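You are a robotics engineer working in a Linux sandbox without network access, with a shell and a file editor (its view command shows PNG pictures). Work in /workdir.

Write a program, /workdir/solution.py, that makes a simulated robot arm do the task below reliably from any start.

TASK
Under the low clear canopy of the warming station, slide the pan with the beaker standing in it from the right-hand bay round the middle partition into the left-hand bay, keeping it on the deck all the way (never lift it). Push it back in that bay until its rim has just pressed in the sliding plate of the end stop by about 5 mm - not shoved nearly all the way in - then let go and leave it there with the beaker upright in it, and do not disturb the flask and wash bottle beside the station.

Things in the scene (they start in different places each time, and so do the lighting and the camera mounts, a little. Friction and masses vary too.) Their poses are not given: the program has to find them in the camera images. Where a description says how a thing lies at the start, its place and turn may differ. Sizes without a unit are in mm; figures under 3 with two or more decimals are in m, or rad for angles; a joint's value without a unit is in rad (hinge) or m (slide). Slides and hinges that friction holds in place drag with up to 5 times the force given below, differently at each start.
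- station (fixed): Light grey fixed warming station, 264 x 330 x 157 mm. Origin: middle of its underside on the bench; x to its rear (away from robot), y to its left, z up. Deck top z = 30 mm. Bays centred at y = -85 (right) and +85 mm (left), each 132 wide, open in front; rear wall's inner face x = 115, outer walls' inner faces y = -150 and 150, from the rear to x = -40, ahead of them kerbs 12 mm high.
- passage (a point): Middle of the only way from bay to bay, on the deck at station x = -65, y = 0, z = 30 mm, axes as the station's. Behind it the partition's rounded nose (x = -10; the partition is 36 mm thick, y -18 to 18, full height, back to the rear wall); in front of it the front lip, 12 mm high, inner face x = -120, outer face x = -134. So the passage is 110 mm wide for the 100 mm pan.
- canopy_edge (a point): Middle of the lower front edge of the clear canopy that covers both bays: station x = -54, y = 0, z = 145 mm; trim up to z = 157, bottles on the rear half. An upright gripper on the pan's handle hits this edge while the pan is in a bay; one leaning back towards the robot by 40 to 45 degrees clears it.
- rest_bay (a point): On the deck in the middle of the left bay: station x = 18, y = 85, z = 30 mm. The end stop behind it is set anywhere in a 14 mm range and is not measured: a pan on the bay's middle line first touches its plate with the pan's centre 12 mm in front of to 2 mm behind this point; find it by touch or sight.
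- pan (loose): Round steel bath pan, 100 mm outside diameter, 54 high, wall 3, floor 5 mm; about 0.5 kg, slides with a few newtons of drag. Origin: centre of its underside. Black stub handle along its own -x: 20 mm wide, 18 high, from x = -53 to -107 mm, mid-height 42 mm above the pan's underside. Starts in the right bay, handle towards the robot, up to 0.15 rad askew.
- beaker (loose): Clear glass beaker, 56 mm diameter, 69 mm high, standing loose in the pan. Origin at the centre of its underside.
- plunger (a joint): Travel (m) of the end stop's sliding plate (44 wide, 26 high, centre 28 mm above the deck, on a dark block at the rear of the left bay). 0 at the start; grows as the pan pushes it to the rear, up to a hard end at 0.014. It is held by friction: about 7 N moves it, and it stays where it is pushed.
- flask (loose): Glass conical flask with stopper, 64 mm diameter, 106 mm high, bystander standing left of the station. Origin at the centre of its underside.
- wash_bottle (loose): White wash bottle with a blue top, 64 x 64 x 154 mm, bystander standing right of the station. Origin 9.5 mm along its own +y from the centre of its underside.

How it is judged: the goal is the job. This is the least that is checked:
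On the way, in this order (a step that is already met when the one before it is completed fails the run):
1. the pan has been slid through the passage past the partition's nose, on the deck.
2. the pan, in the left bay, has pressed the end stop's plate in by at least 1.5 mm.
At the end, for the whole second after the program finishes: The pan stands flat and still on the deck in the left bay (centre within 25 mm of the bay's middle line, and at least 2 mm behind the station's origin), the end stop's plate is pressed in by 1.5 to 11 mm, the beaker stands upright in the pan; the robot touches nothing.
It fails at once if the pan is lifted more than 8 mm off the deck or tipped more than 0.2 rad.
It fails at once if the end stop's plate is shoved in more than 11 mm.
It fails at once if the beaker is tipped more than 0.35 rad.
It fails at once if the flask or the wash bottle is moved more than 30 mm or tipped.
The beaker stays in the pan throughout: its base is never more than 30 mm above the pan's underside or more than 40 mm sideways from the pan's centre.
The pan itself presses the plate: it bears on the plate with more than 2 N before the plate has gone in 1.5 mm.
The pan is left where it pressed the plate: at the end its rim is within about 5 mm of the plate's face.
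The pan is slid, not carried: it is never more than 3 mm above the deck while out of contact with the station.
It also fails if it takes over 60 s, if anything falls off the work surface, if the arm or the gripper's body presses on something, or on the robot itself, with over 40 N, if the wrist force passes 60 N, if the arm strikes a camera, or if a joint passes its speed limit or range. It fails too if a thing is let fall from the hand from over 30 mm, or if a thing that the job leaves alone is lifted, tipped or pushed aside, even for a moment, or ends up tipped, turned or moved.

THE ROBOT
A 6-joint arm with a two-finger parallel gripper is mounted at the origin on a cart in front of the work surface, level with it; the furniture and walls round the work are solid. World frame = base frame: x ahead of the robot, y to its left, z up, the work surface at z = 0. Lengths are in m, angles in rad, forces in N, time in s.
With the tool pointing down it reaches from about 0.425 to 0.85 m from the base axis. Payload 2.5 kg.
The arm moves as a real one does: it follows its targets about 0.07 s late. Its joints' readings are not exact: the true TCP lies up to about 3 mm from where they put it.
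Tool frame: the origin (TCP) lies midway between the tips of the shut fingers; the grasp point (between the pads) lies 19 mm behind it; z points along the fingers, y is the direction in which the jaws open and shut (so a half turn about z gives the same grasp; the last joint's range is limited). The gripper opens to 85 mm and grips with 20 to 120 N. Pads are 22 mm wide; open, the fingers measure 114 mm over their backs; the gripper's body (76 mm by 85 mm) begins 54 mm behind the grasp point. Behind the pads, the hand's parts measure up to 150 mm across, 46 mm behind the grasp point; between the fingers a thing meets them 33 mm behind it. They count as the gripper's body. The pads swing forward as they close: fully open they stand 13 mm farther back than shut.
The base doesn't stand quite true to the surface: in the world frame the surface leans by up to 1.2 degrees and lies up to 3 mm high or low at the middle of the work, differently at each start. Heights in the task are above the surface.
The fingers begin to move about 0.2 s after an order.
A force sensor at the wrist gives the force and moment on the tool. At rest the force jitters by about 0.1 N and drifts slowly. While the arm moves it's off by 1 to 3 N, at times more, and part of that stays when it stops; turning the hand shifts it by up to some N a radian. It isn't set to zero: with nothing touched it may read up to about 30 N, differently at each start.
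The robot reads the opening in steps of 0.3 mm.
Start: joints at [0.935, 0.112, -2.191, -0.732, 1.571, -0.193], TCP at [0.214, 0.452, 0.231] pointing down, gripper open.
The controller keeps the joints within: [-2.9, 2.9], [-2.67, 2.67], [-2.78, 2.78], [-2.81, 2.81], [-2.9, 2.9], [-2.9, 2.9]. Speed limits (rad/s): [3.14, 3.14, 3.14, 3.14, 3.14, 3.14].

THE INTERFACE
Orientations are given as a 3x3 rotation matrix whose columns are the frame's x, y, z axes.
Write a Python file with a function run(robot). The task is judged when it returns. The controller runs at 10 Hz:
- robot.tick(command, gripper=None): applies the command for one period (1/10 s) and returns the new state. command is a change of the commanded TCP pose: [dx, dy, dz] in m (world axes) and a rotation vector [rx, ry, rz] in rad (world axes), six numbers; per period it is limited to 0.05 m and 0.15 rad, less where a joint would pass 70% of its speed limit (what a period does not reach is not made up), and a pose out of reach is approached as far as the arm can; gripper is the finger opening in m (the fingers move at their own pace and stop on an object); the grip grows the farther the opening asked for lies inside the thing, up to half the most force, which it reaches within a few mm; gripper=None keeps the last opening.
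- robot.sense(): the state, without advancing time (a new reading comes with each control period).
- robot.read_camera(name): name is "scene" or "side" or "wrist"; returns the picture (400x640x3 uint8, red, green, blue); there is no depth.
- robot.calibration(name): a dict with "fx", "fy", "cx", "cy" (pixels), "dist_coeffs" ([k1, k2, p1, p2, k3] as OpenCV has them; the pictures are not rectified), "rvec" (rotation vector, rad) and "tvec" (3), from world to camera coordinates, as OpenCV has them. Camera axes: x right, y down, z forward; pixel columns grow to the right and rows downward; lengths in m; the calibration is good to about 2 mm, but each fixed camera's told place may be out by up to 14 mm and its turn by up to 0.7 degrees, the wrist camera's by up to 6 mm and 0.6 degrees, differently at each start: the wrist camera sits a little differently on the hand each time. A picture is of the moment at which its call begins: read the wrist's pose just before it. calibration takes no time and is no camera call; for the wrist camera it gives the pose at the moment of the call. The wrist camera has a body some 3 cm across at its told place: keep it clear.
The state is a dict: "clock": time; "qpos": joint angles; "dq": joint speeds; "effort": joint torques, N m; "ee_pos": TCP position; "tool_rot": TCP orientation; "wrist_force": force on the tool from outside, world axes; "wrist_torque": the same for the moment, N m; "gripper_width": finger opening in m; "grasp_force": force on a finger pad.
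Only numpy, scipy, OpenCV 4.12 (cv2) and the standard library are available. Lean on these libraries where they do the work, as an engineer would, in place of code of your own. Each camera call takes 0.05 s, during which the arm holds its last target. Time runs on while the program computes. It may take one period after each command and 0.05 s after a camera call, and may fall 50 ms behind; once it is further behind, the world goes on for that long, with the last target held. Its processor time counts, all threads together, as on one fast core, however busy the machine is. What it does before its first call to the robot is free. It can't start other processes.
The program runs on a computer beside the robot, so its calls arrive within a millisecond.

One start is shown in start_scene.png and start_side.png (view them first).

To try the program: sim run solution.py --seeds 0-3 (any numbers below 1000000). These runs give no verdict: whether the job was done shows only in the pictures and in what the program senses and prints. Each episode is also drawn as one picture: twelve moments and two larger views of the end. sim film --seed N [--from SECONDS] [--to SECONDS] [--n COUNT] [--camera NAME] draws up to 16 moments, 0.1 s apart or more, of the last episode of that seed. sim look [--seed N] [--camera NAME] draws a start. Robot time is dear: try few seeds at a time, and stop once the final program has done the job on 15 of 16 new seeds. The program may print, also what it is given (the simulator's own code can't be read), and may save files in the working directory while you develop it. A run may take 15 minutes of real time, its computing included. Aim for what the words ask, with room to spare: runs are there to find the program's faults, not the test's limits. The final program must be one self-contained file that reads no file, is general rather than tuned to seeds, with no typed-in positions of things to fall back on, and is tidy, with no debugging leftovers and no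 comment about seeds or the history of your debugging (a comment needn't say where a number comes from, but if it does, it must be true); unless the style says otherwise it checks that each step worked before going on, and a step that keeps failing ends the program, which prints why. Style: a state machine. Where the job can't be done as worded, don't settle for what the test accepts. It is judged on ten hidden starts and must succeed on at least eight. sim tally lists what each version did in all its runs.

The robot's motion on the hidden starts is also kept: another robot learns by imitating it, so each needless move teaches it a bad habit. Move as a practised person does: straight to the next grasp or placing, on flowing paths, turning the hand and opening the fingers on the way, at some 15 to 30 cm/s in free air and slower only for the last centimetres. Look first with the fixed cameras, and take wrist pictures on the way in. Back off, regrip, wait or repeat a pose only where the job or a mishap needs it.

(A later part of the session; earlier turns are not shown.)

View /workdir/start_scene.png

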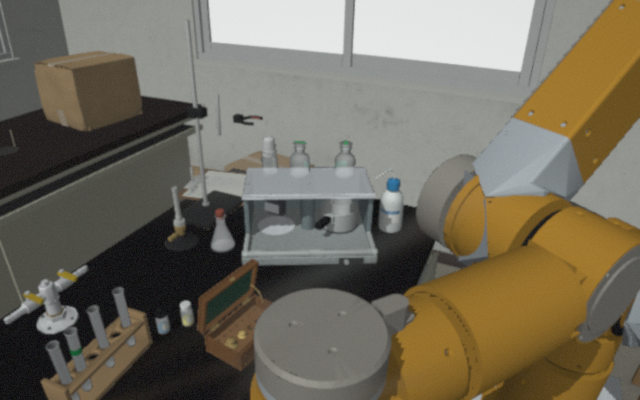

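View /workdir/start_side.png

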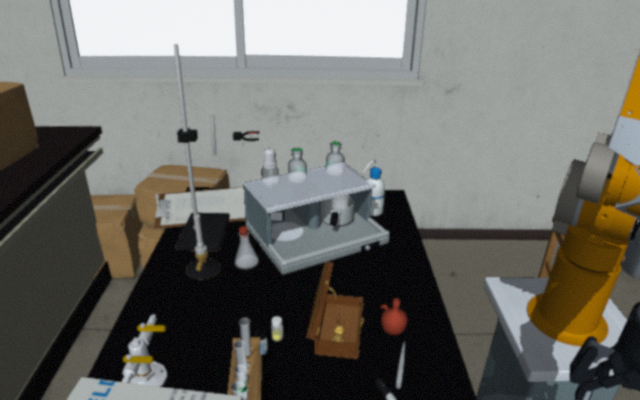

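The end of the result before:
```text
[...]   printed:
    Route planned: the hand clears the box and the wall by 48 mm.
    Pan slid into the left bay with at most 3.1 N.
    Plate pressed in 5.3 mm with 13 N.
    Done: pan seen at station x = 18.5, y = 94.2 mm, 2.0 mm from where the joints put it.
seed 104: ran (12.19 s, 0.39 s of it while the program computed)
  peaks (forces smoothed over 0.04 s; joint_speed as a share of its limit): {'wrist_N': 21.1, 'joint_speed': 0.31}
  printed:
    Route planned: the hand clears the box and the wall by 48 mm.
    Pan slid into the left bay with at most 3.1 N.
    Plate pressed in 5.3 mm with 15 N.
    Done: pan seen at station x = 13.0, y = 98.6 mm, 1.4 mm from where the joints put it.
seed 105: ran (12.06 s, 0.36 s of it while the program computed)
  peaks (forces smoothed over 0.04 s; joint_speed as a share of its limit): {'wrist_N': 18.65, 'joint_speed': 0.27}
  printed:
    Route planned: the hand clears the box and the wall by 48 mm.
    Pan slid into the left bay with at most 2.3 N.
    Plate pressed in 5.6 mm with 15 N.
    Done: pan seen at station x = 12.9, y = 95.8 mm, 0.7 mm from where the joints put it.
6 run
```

```bash
cd /workdir; cat > ends.py <<'E'
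import cv2,glob,sys,os,numpy as np
I=[cv2.resize(cv2.imread(max(glob.glob('pics/film_*_%s.png'%s),key=os.path.getmtime))[675:],(960,360)) for s in sys.argv[1:]];I+=[I[0]*0]*(len(I)%2)
cv2.imwrite('a.png',np.vstack([np.hstack(I[i:i+2]) for i in range(0,len(I),2)]))
E
python3 ends.py $(seq 100 105)
```

View /workdir/a.png

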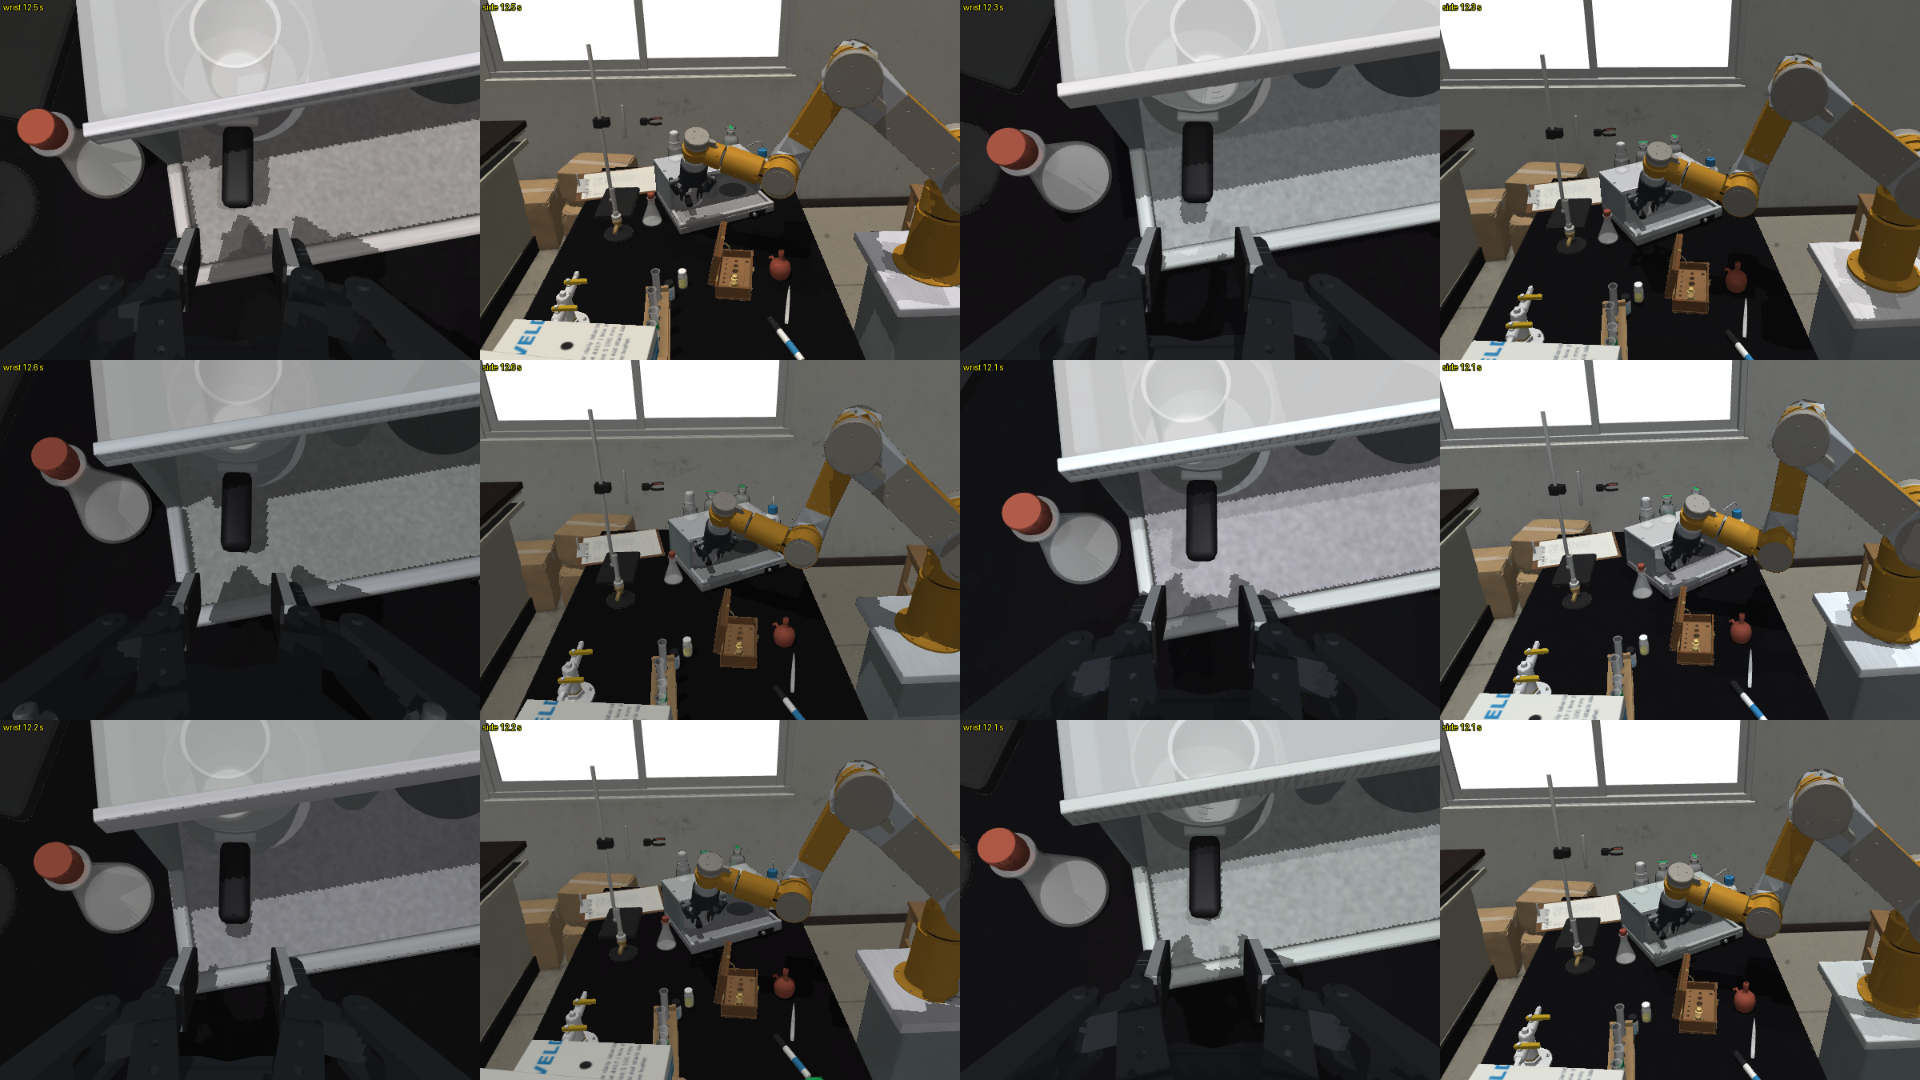

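```bash
cd /workdir; sim run solution.py --seeds 106-110 | grep -v drawn; sim run solution.py --seeds 111-115 | grep -v drawn; python3 ends.py $(seq 106 115)
```

View /workdir/a.png

```text
seed 106: ran (12.74 s, 0.34 s of it while the program computed)
  peaks (forces smoothed over 0.04 s; joint_speed as a share of its limit): {'wrist_N': 19.67, 'joint_speed': 0.3}
  printed:
    Route planned: the hand clears the box and the wall by 48 mm.
    Pan slid into the left bay with at most 2.4 N.
    Plate pressed in 5.2 mm with 15 N.
    Done: pan seen at station x = 21.4, y = 98.1 mm, 2.7 mm from where the joints put it.
seed 107: ran (12.04 s, 0.34 s of it while the program computed)
  peaks (forces smoothed over 0.04 s; joint_speed as a share of its limit): {'wrist_N': 20.05, 'joint_speed': 0.32}
  printed:
    Route planned: the hand clears the box and the wall by 48 mm.
    Pan slid into the left bay with at most 3.8 N.
    Plate pressed in 4.8 mm with 13 N.
    Done: pan seen at station x = 13.2, y = 97.2 mm, 1.3 mm from where the joints put it.
seed 108: ran (11.72 s, 0.33 s of it while the program computed)
  peaks (forces smoothed over 0.04 s; joint_speed as a share of its limit): {'wrist_N': 21.8, 'joint_speed': 0.33}
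  printed:
    Route planned: the hand clears the box and the wall by 18 mm.
    Pan slid into the left bay with at most 3.5 N.
    Plate pressed in 4.7 mm with 16 N.
    Done: pan seen at station x = 10.1, y = 97.9 mm, 1.6 mm from where the joints put it.
seed 109: ran (12.24 s, 0.34 s of it while the program computed)
  peaks (forces smoothed over 0.04 s; joint_speed as a share of its limit): {'wrist_N': 20.16, 'joint_speed': 0.34}
  printed:
    Route planned: the hand clears the box and the wall by 16 mm.
    Pan slid into the left bay with at most 3.4 N.
    Plate pressed in 5.8 mm with 15 N.
    Done: pan seen at station x = 15.8, y = 95.8 mm, 0.7 mm from where the joints put it.
seed 110: ran (11.85 s, 0.25 s of it while the program computed)
  peaks (forces smoothed over 0.04 s; joint_speed as a share of its limit): {'wrist_N': 19.65, 'joint_speed': 0.33}
  printed:
    Route planned: the hand clears the box and the wall by 17 mm.
    Pan slid into the left bay with at most 3.2 N.
    Plate pressed in 5.4 mm with 14 N.
    Done: pan seen at station x = 10.9, y = 98.3 mm, 1.4 mm from where the joints put it.
5 run
seed 111: ran (12.34 s, 0.34 s of it while the program computed)
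  peaks (forces smoothed over 0.04 s; joint_speed as a share of its limit): {'wrist_N': 21.71, 'joint_speed': 0.24}
  printed:
    Route planned: the hand clears the box and the wall by 48 mm.
    Pan slid into the left bay with at most 2.9 N.
    Plate pressed in 4.8 mm with 16 N.
    Done: pan seen at station x = 16.9, y = 94.4 mm, 0.2 mm from where the joints put it.
seed 112: ran (11.72 s, 0.33 s of it while the program computed)
  peaks (forces smoothed over 0.04 s; joint_speed as a share of its limit): {'wrist_N': 19.1, 'joint_speed': 0.3}
  printed:
    Route planned: the hand clears the box and the wall by 48 mm.
    Pan slid into the left bay with at most 1.8 N.
    Plate pressed in 4.8 mm with 15 N.
    Done: pan seen at station x = 7.9, y = 96.4 mm, 2.0 mm from where the joints put it.
seed 113: ran (12.04 s, 0.34 s of it while the program computed)
  peaks (forces smoothed over 0.04 s; joint_speed as a share of its limit): {'wrist_N': 20.29, 'joint_speed': 0.28}
  printed:
    Route planned: the hand clears the box and the wall by 48 mm.
    Pan slid into the left bay with at most 2.7 N.
    Plate pressed in 5.2 mm with 15 N.
    Done: pan seen at station x = 13.5, y = 98.2 mm, 1.1 mm from where the joints put it.
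seed 114: ran (12.32 s, 0.32 s of it while the program computed)
  peaks (forces smoothed over 0.04 s; joint_speed as a share of its limit): {'wrist_N': 12.99, 'joint_speed': 0.37}
  printed:
    Route planned: the hand clears the box and the wall by 48 mm.
    Pan slid into the left bay with at most 3.0 N.
    Plate pressed in 5.8 mm with 9 N.
    Done: pan seen at station x = 15.4, y = 92.0 mm, 3.5 mm from where the joints put it.
seed 115: ran (11.65 s, 0.35 s of it while the program computed)
  peaks (forces smoothed over 0.04 s; joint_speed as a share of its limit): {'wrist_N': 20.55, 'joint_speed': 0.28}
  printed:
    Route planned: the hand clears the box and the wall by 48 mm.
    Pan slid into the left bay with at most 3.3 N.
    Plate pressed in 5.6 mm with 15 N.
    Done: pan seen at station x = 7.5, y = 97.0 mm, 2.1 mm from where the joints put it.
5 run
```

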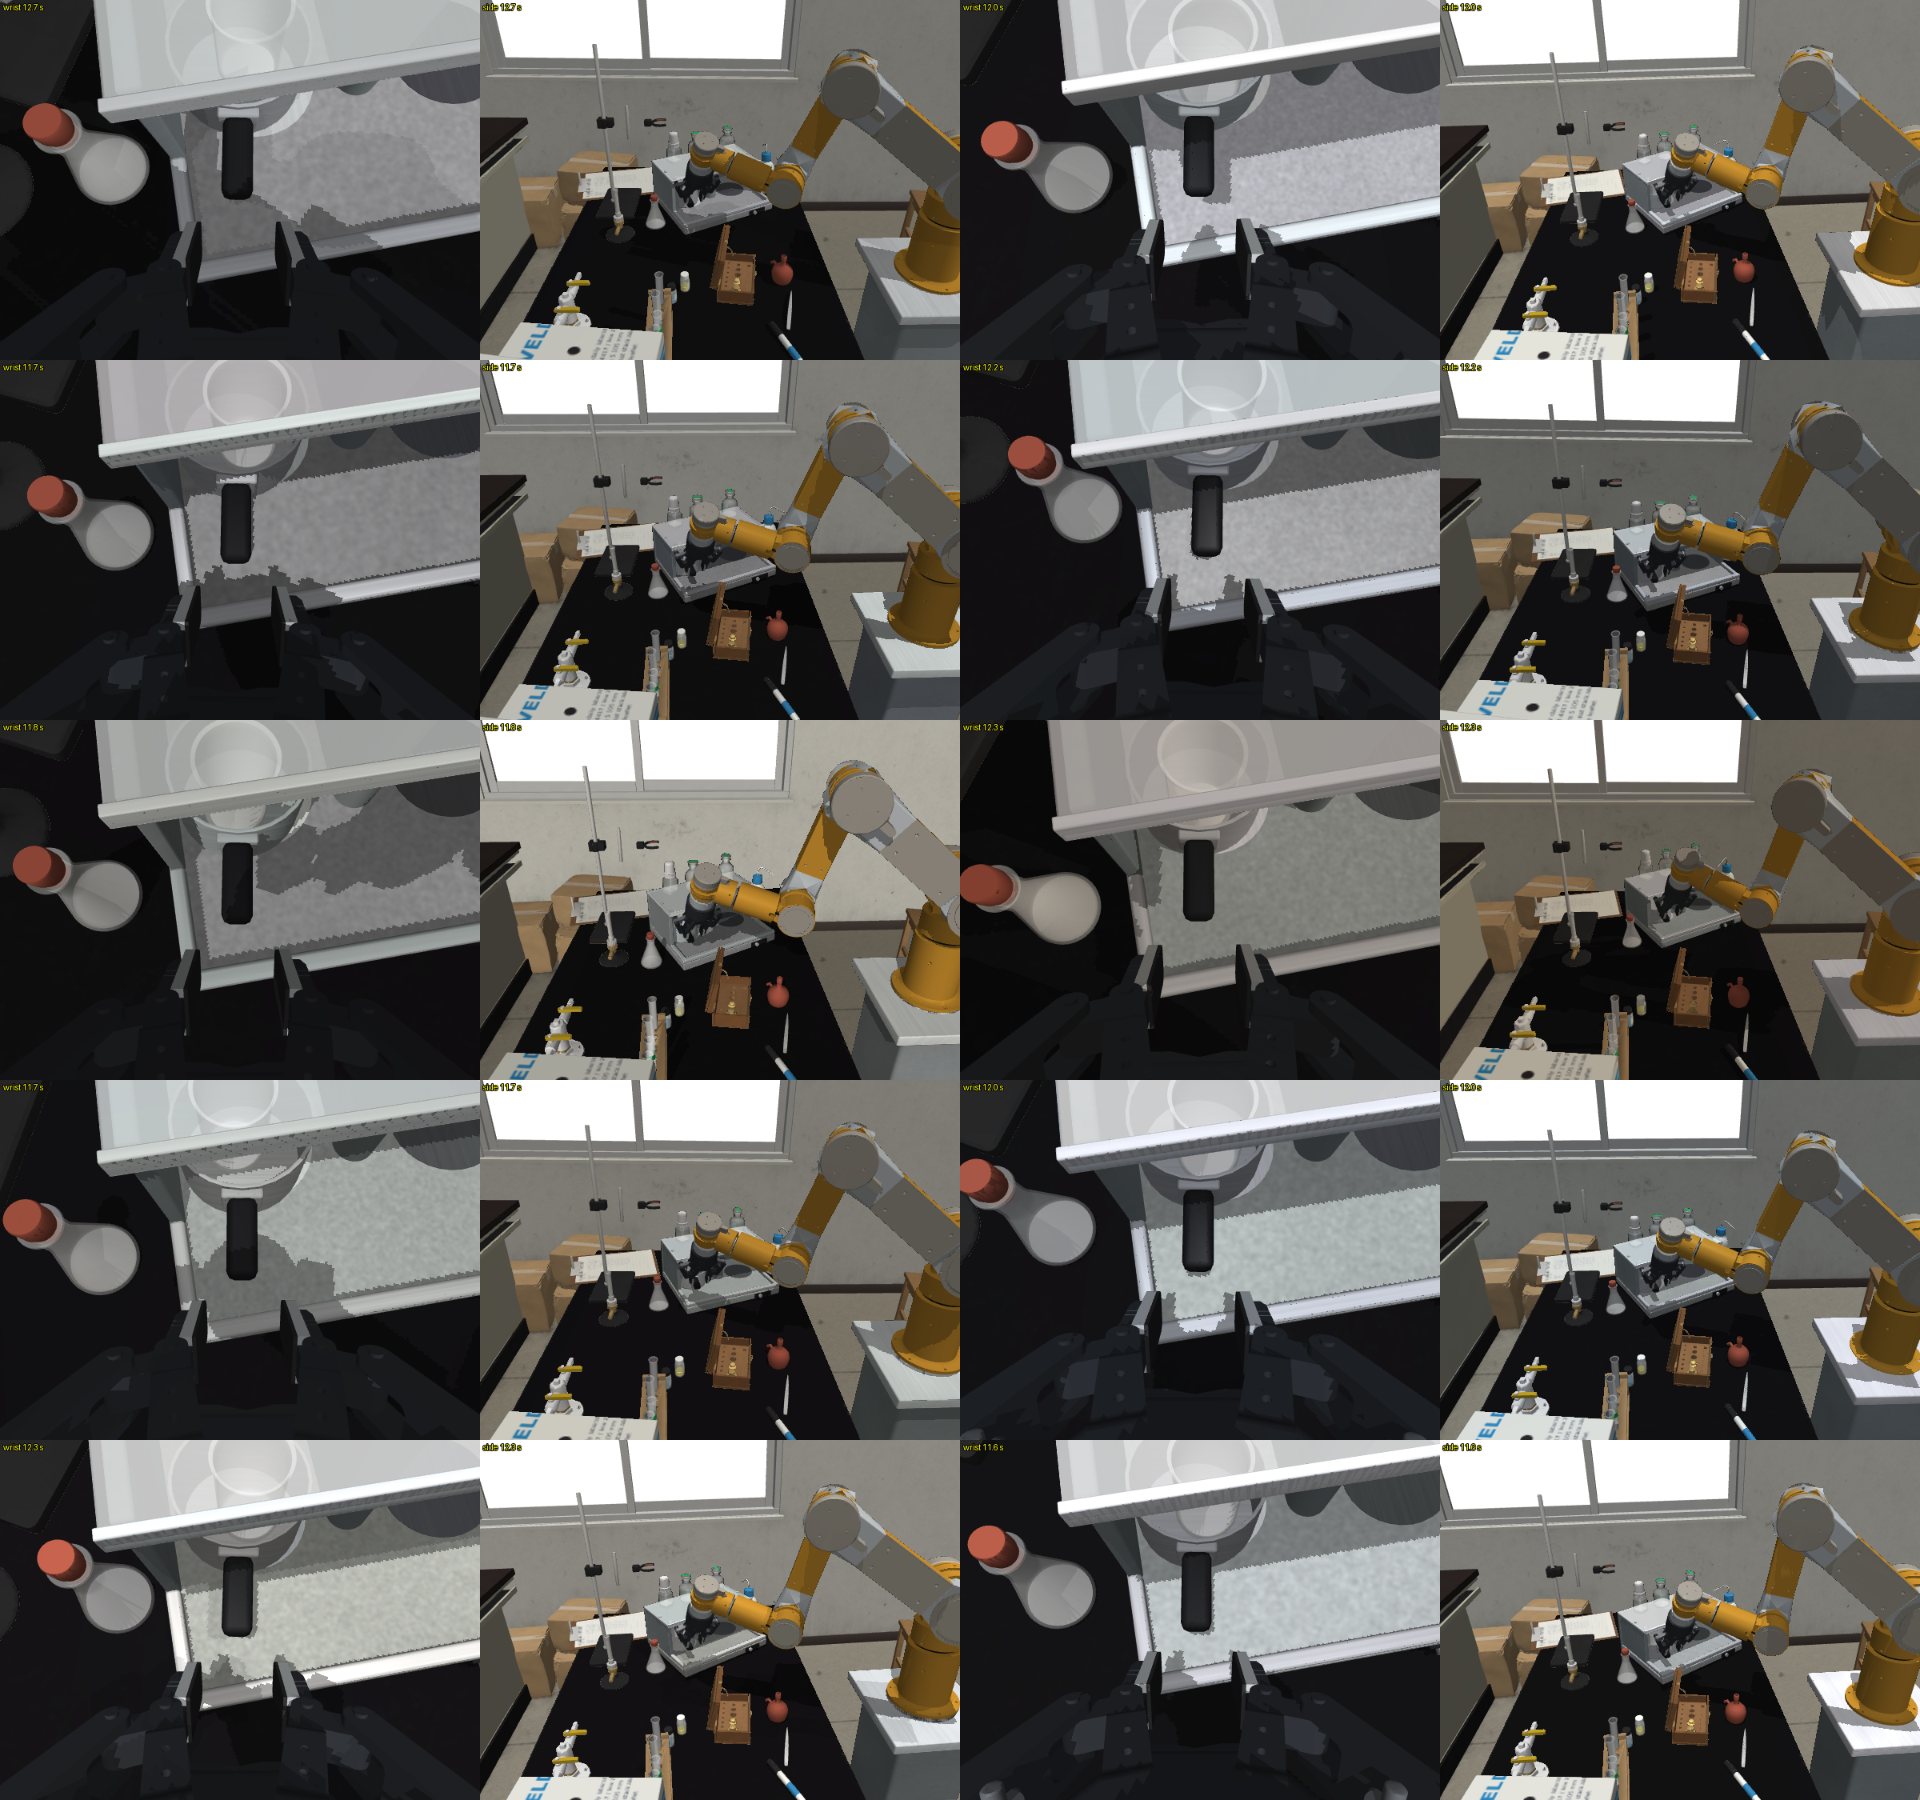

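```bash
cd /workdir; sim tally; grep -nEi 'seed|pickle|open\(|debug' solution.py; mkdir -p dev && find . -maxdepth 1 -type f ! -name solution.py ! -name 'start_*.png' -exec mv {} dev/ \; ; mv data old dev/; ls
```

```text
version 1, probe0.py: 4 runs, on seeds 0-3; peak wrist force 0 N, highest fall 0 mm, largest shift of a thing to be left alone 0 mm
version 2, probe1.py: 3 runs, on seeds 0-2; peak wrist force 5 N, highest fall 0 mm, largest shift of a thing to be left alone 0 mm
version 3, dev.py: 1 runs, on seeds 1; peak wrist force 22 N, highest fall 0 mm, largest shift of a thing to be left alone 0 mm
version 4, dev.py: 4 runs, on seeds 0-3; peak wrist force 21 N, highest fall 0 mm, largest shift of a thing to be left alone 0 mm
version 5, dev.py: 4 runs, on seeds 17-20; peak wrist force 24 N, highest fall 0 mm, largest shift of a thing to be left alone 0 mm
version 6, probe0.py: 20 runs, on seeds 4-23; peak wrist force 0 N, highest fall 0 mm, largest shift of a thing to be left alone 0 mm
version 7, dev.py: 3 runs, on seeds 0,14,19; peak wrist force 21 N, highest fall 0 mm, largest shift of a thing to be left alone 0 mm
version 8, solution.py as it stands: 16 runs, on seeds 100-115; peak wrist force 22 N, highest fall 0 mm, largest shift of a thing to be left alone 0 mm
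dev
pics
solution.py
start_scene.png
start_side.png
```

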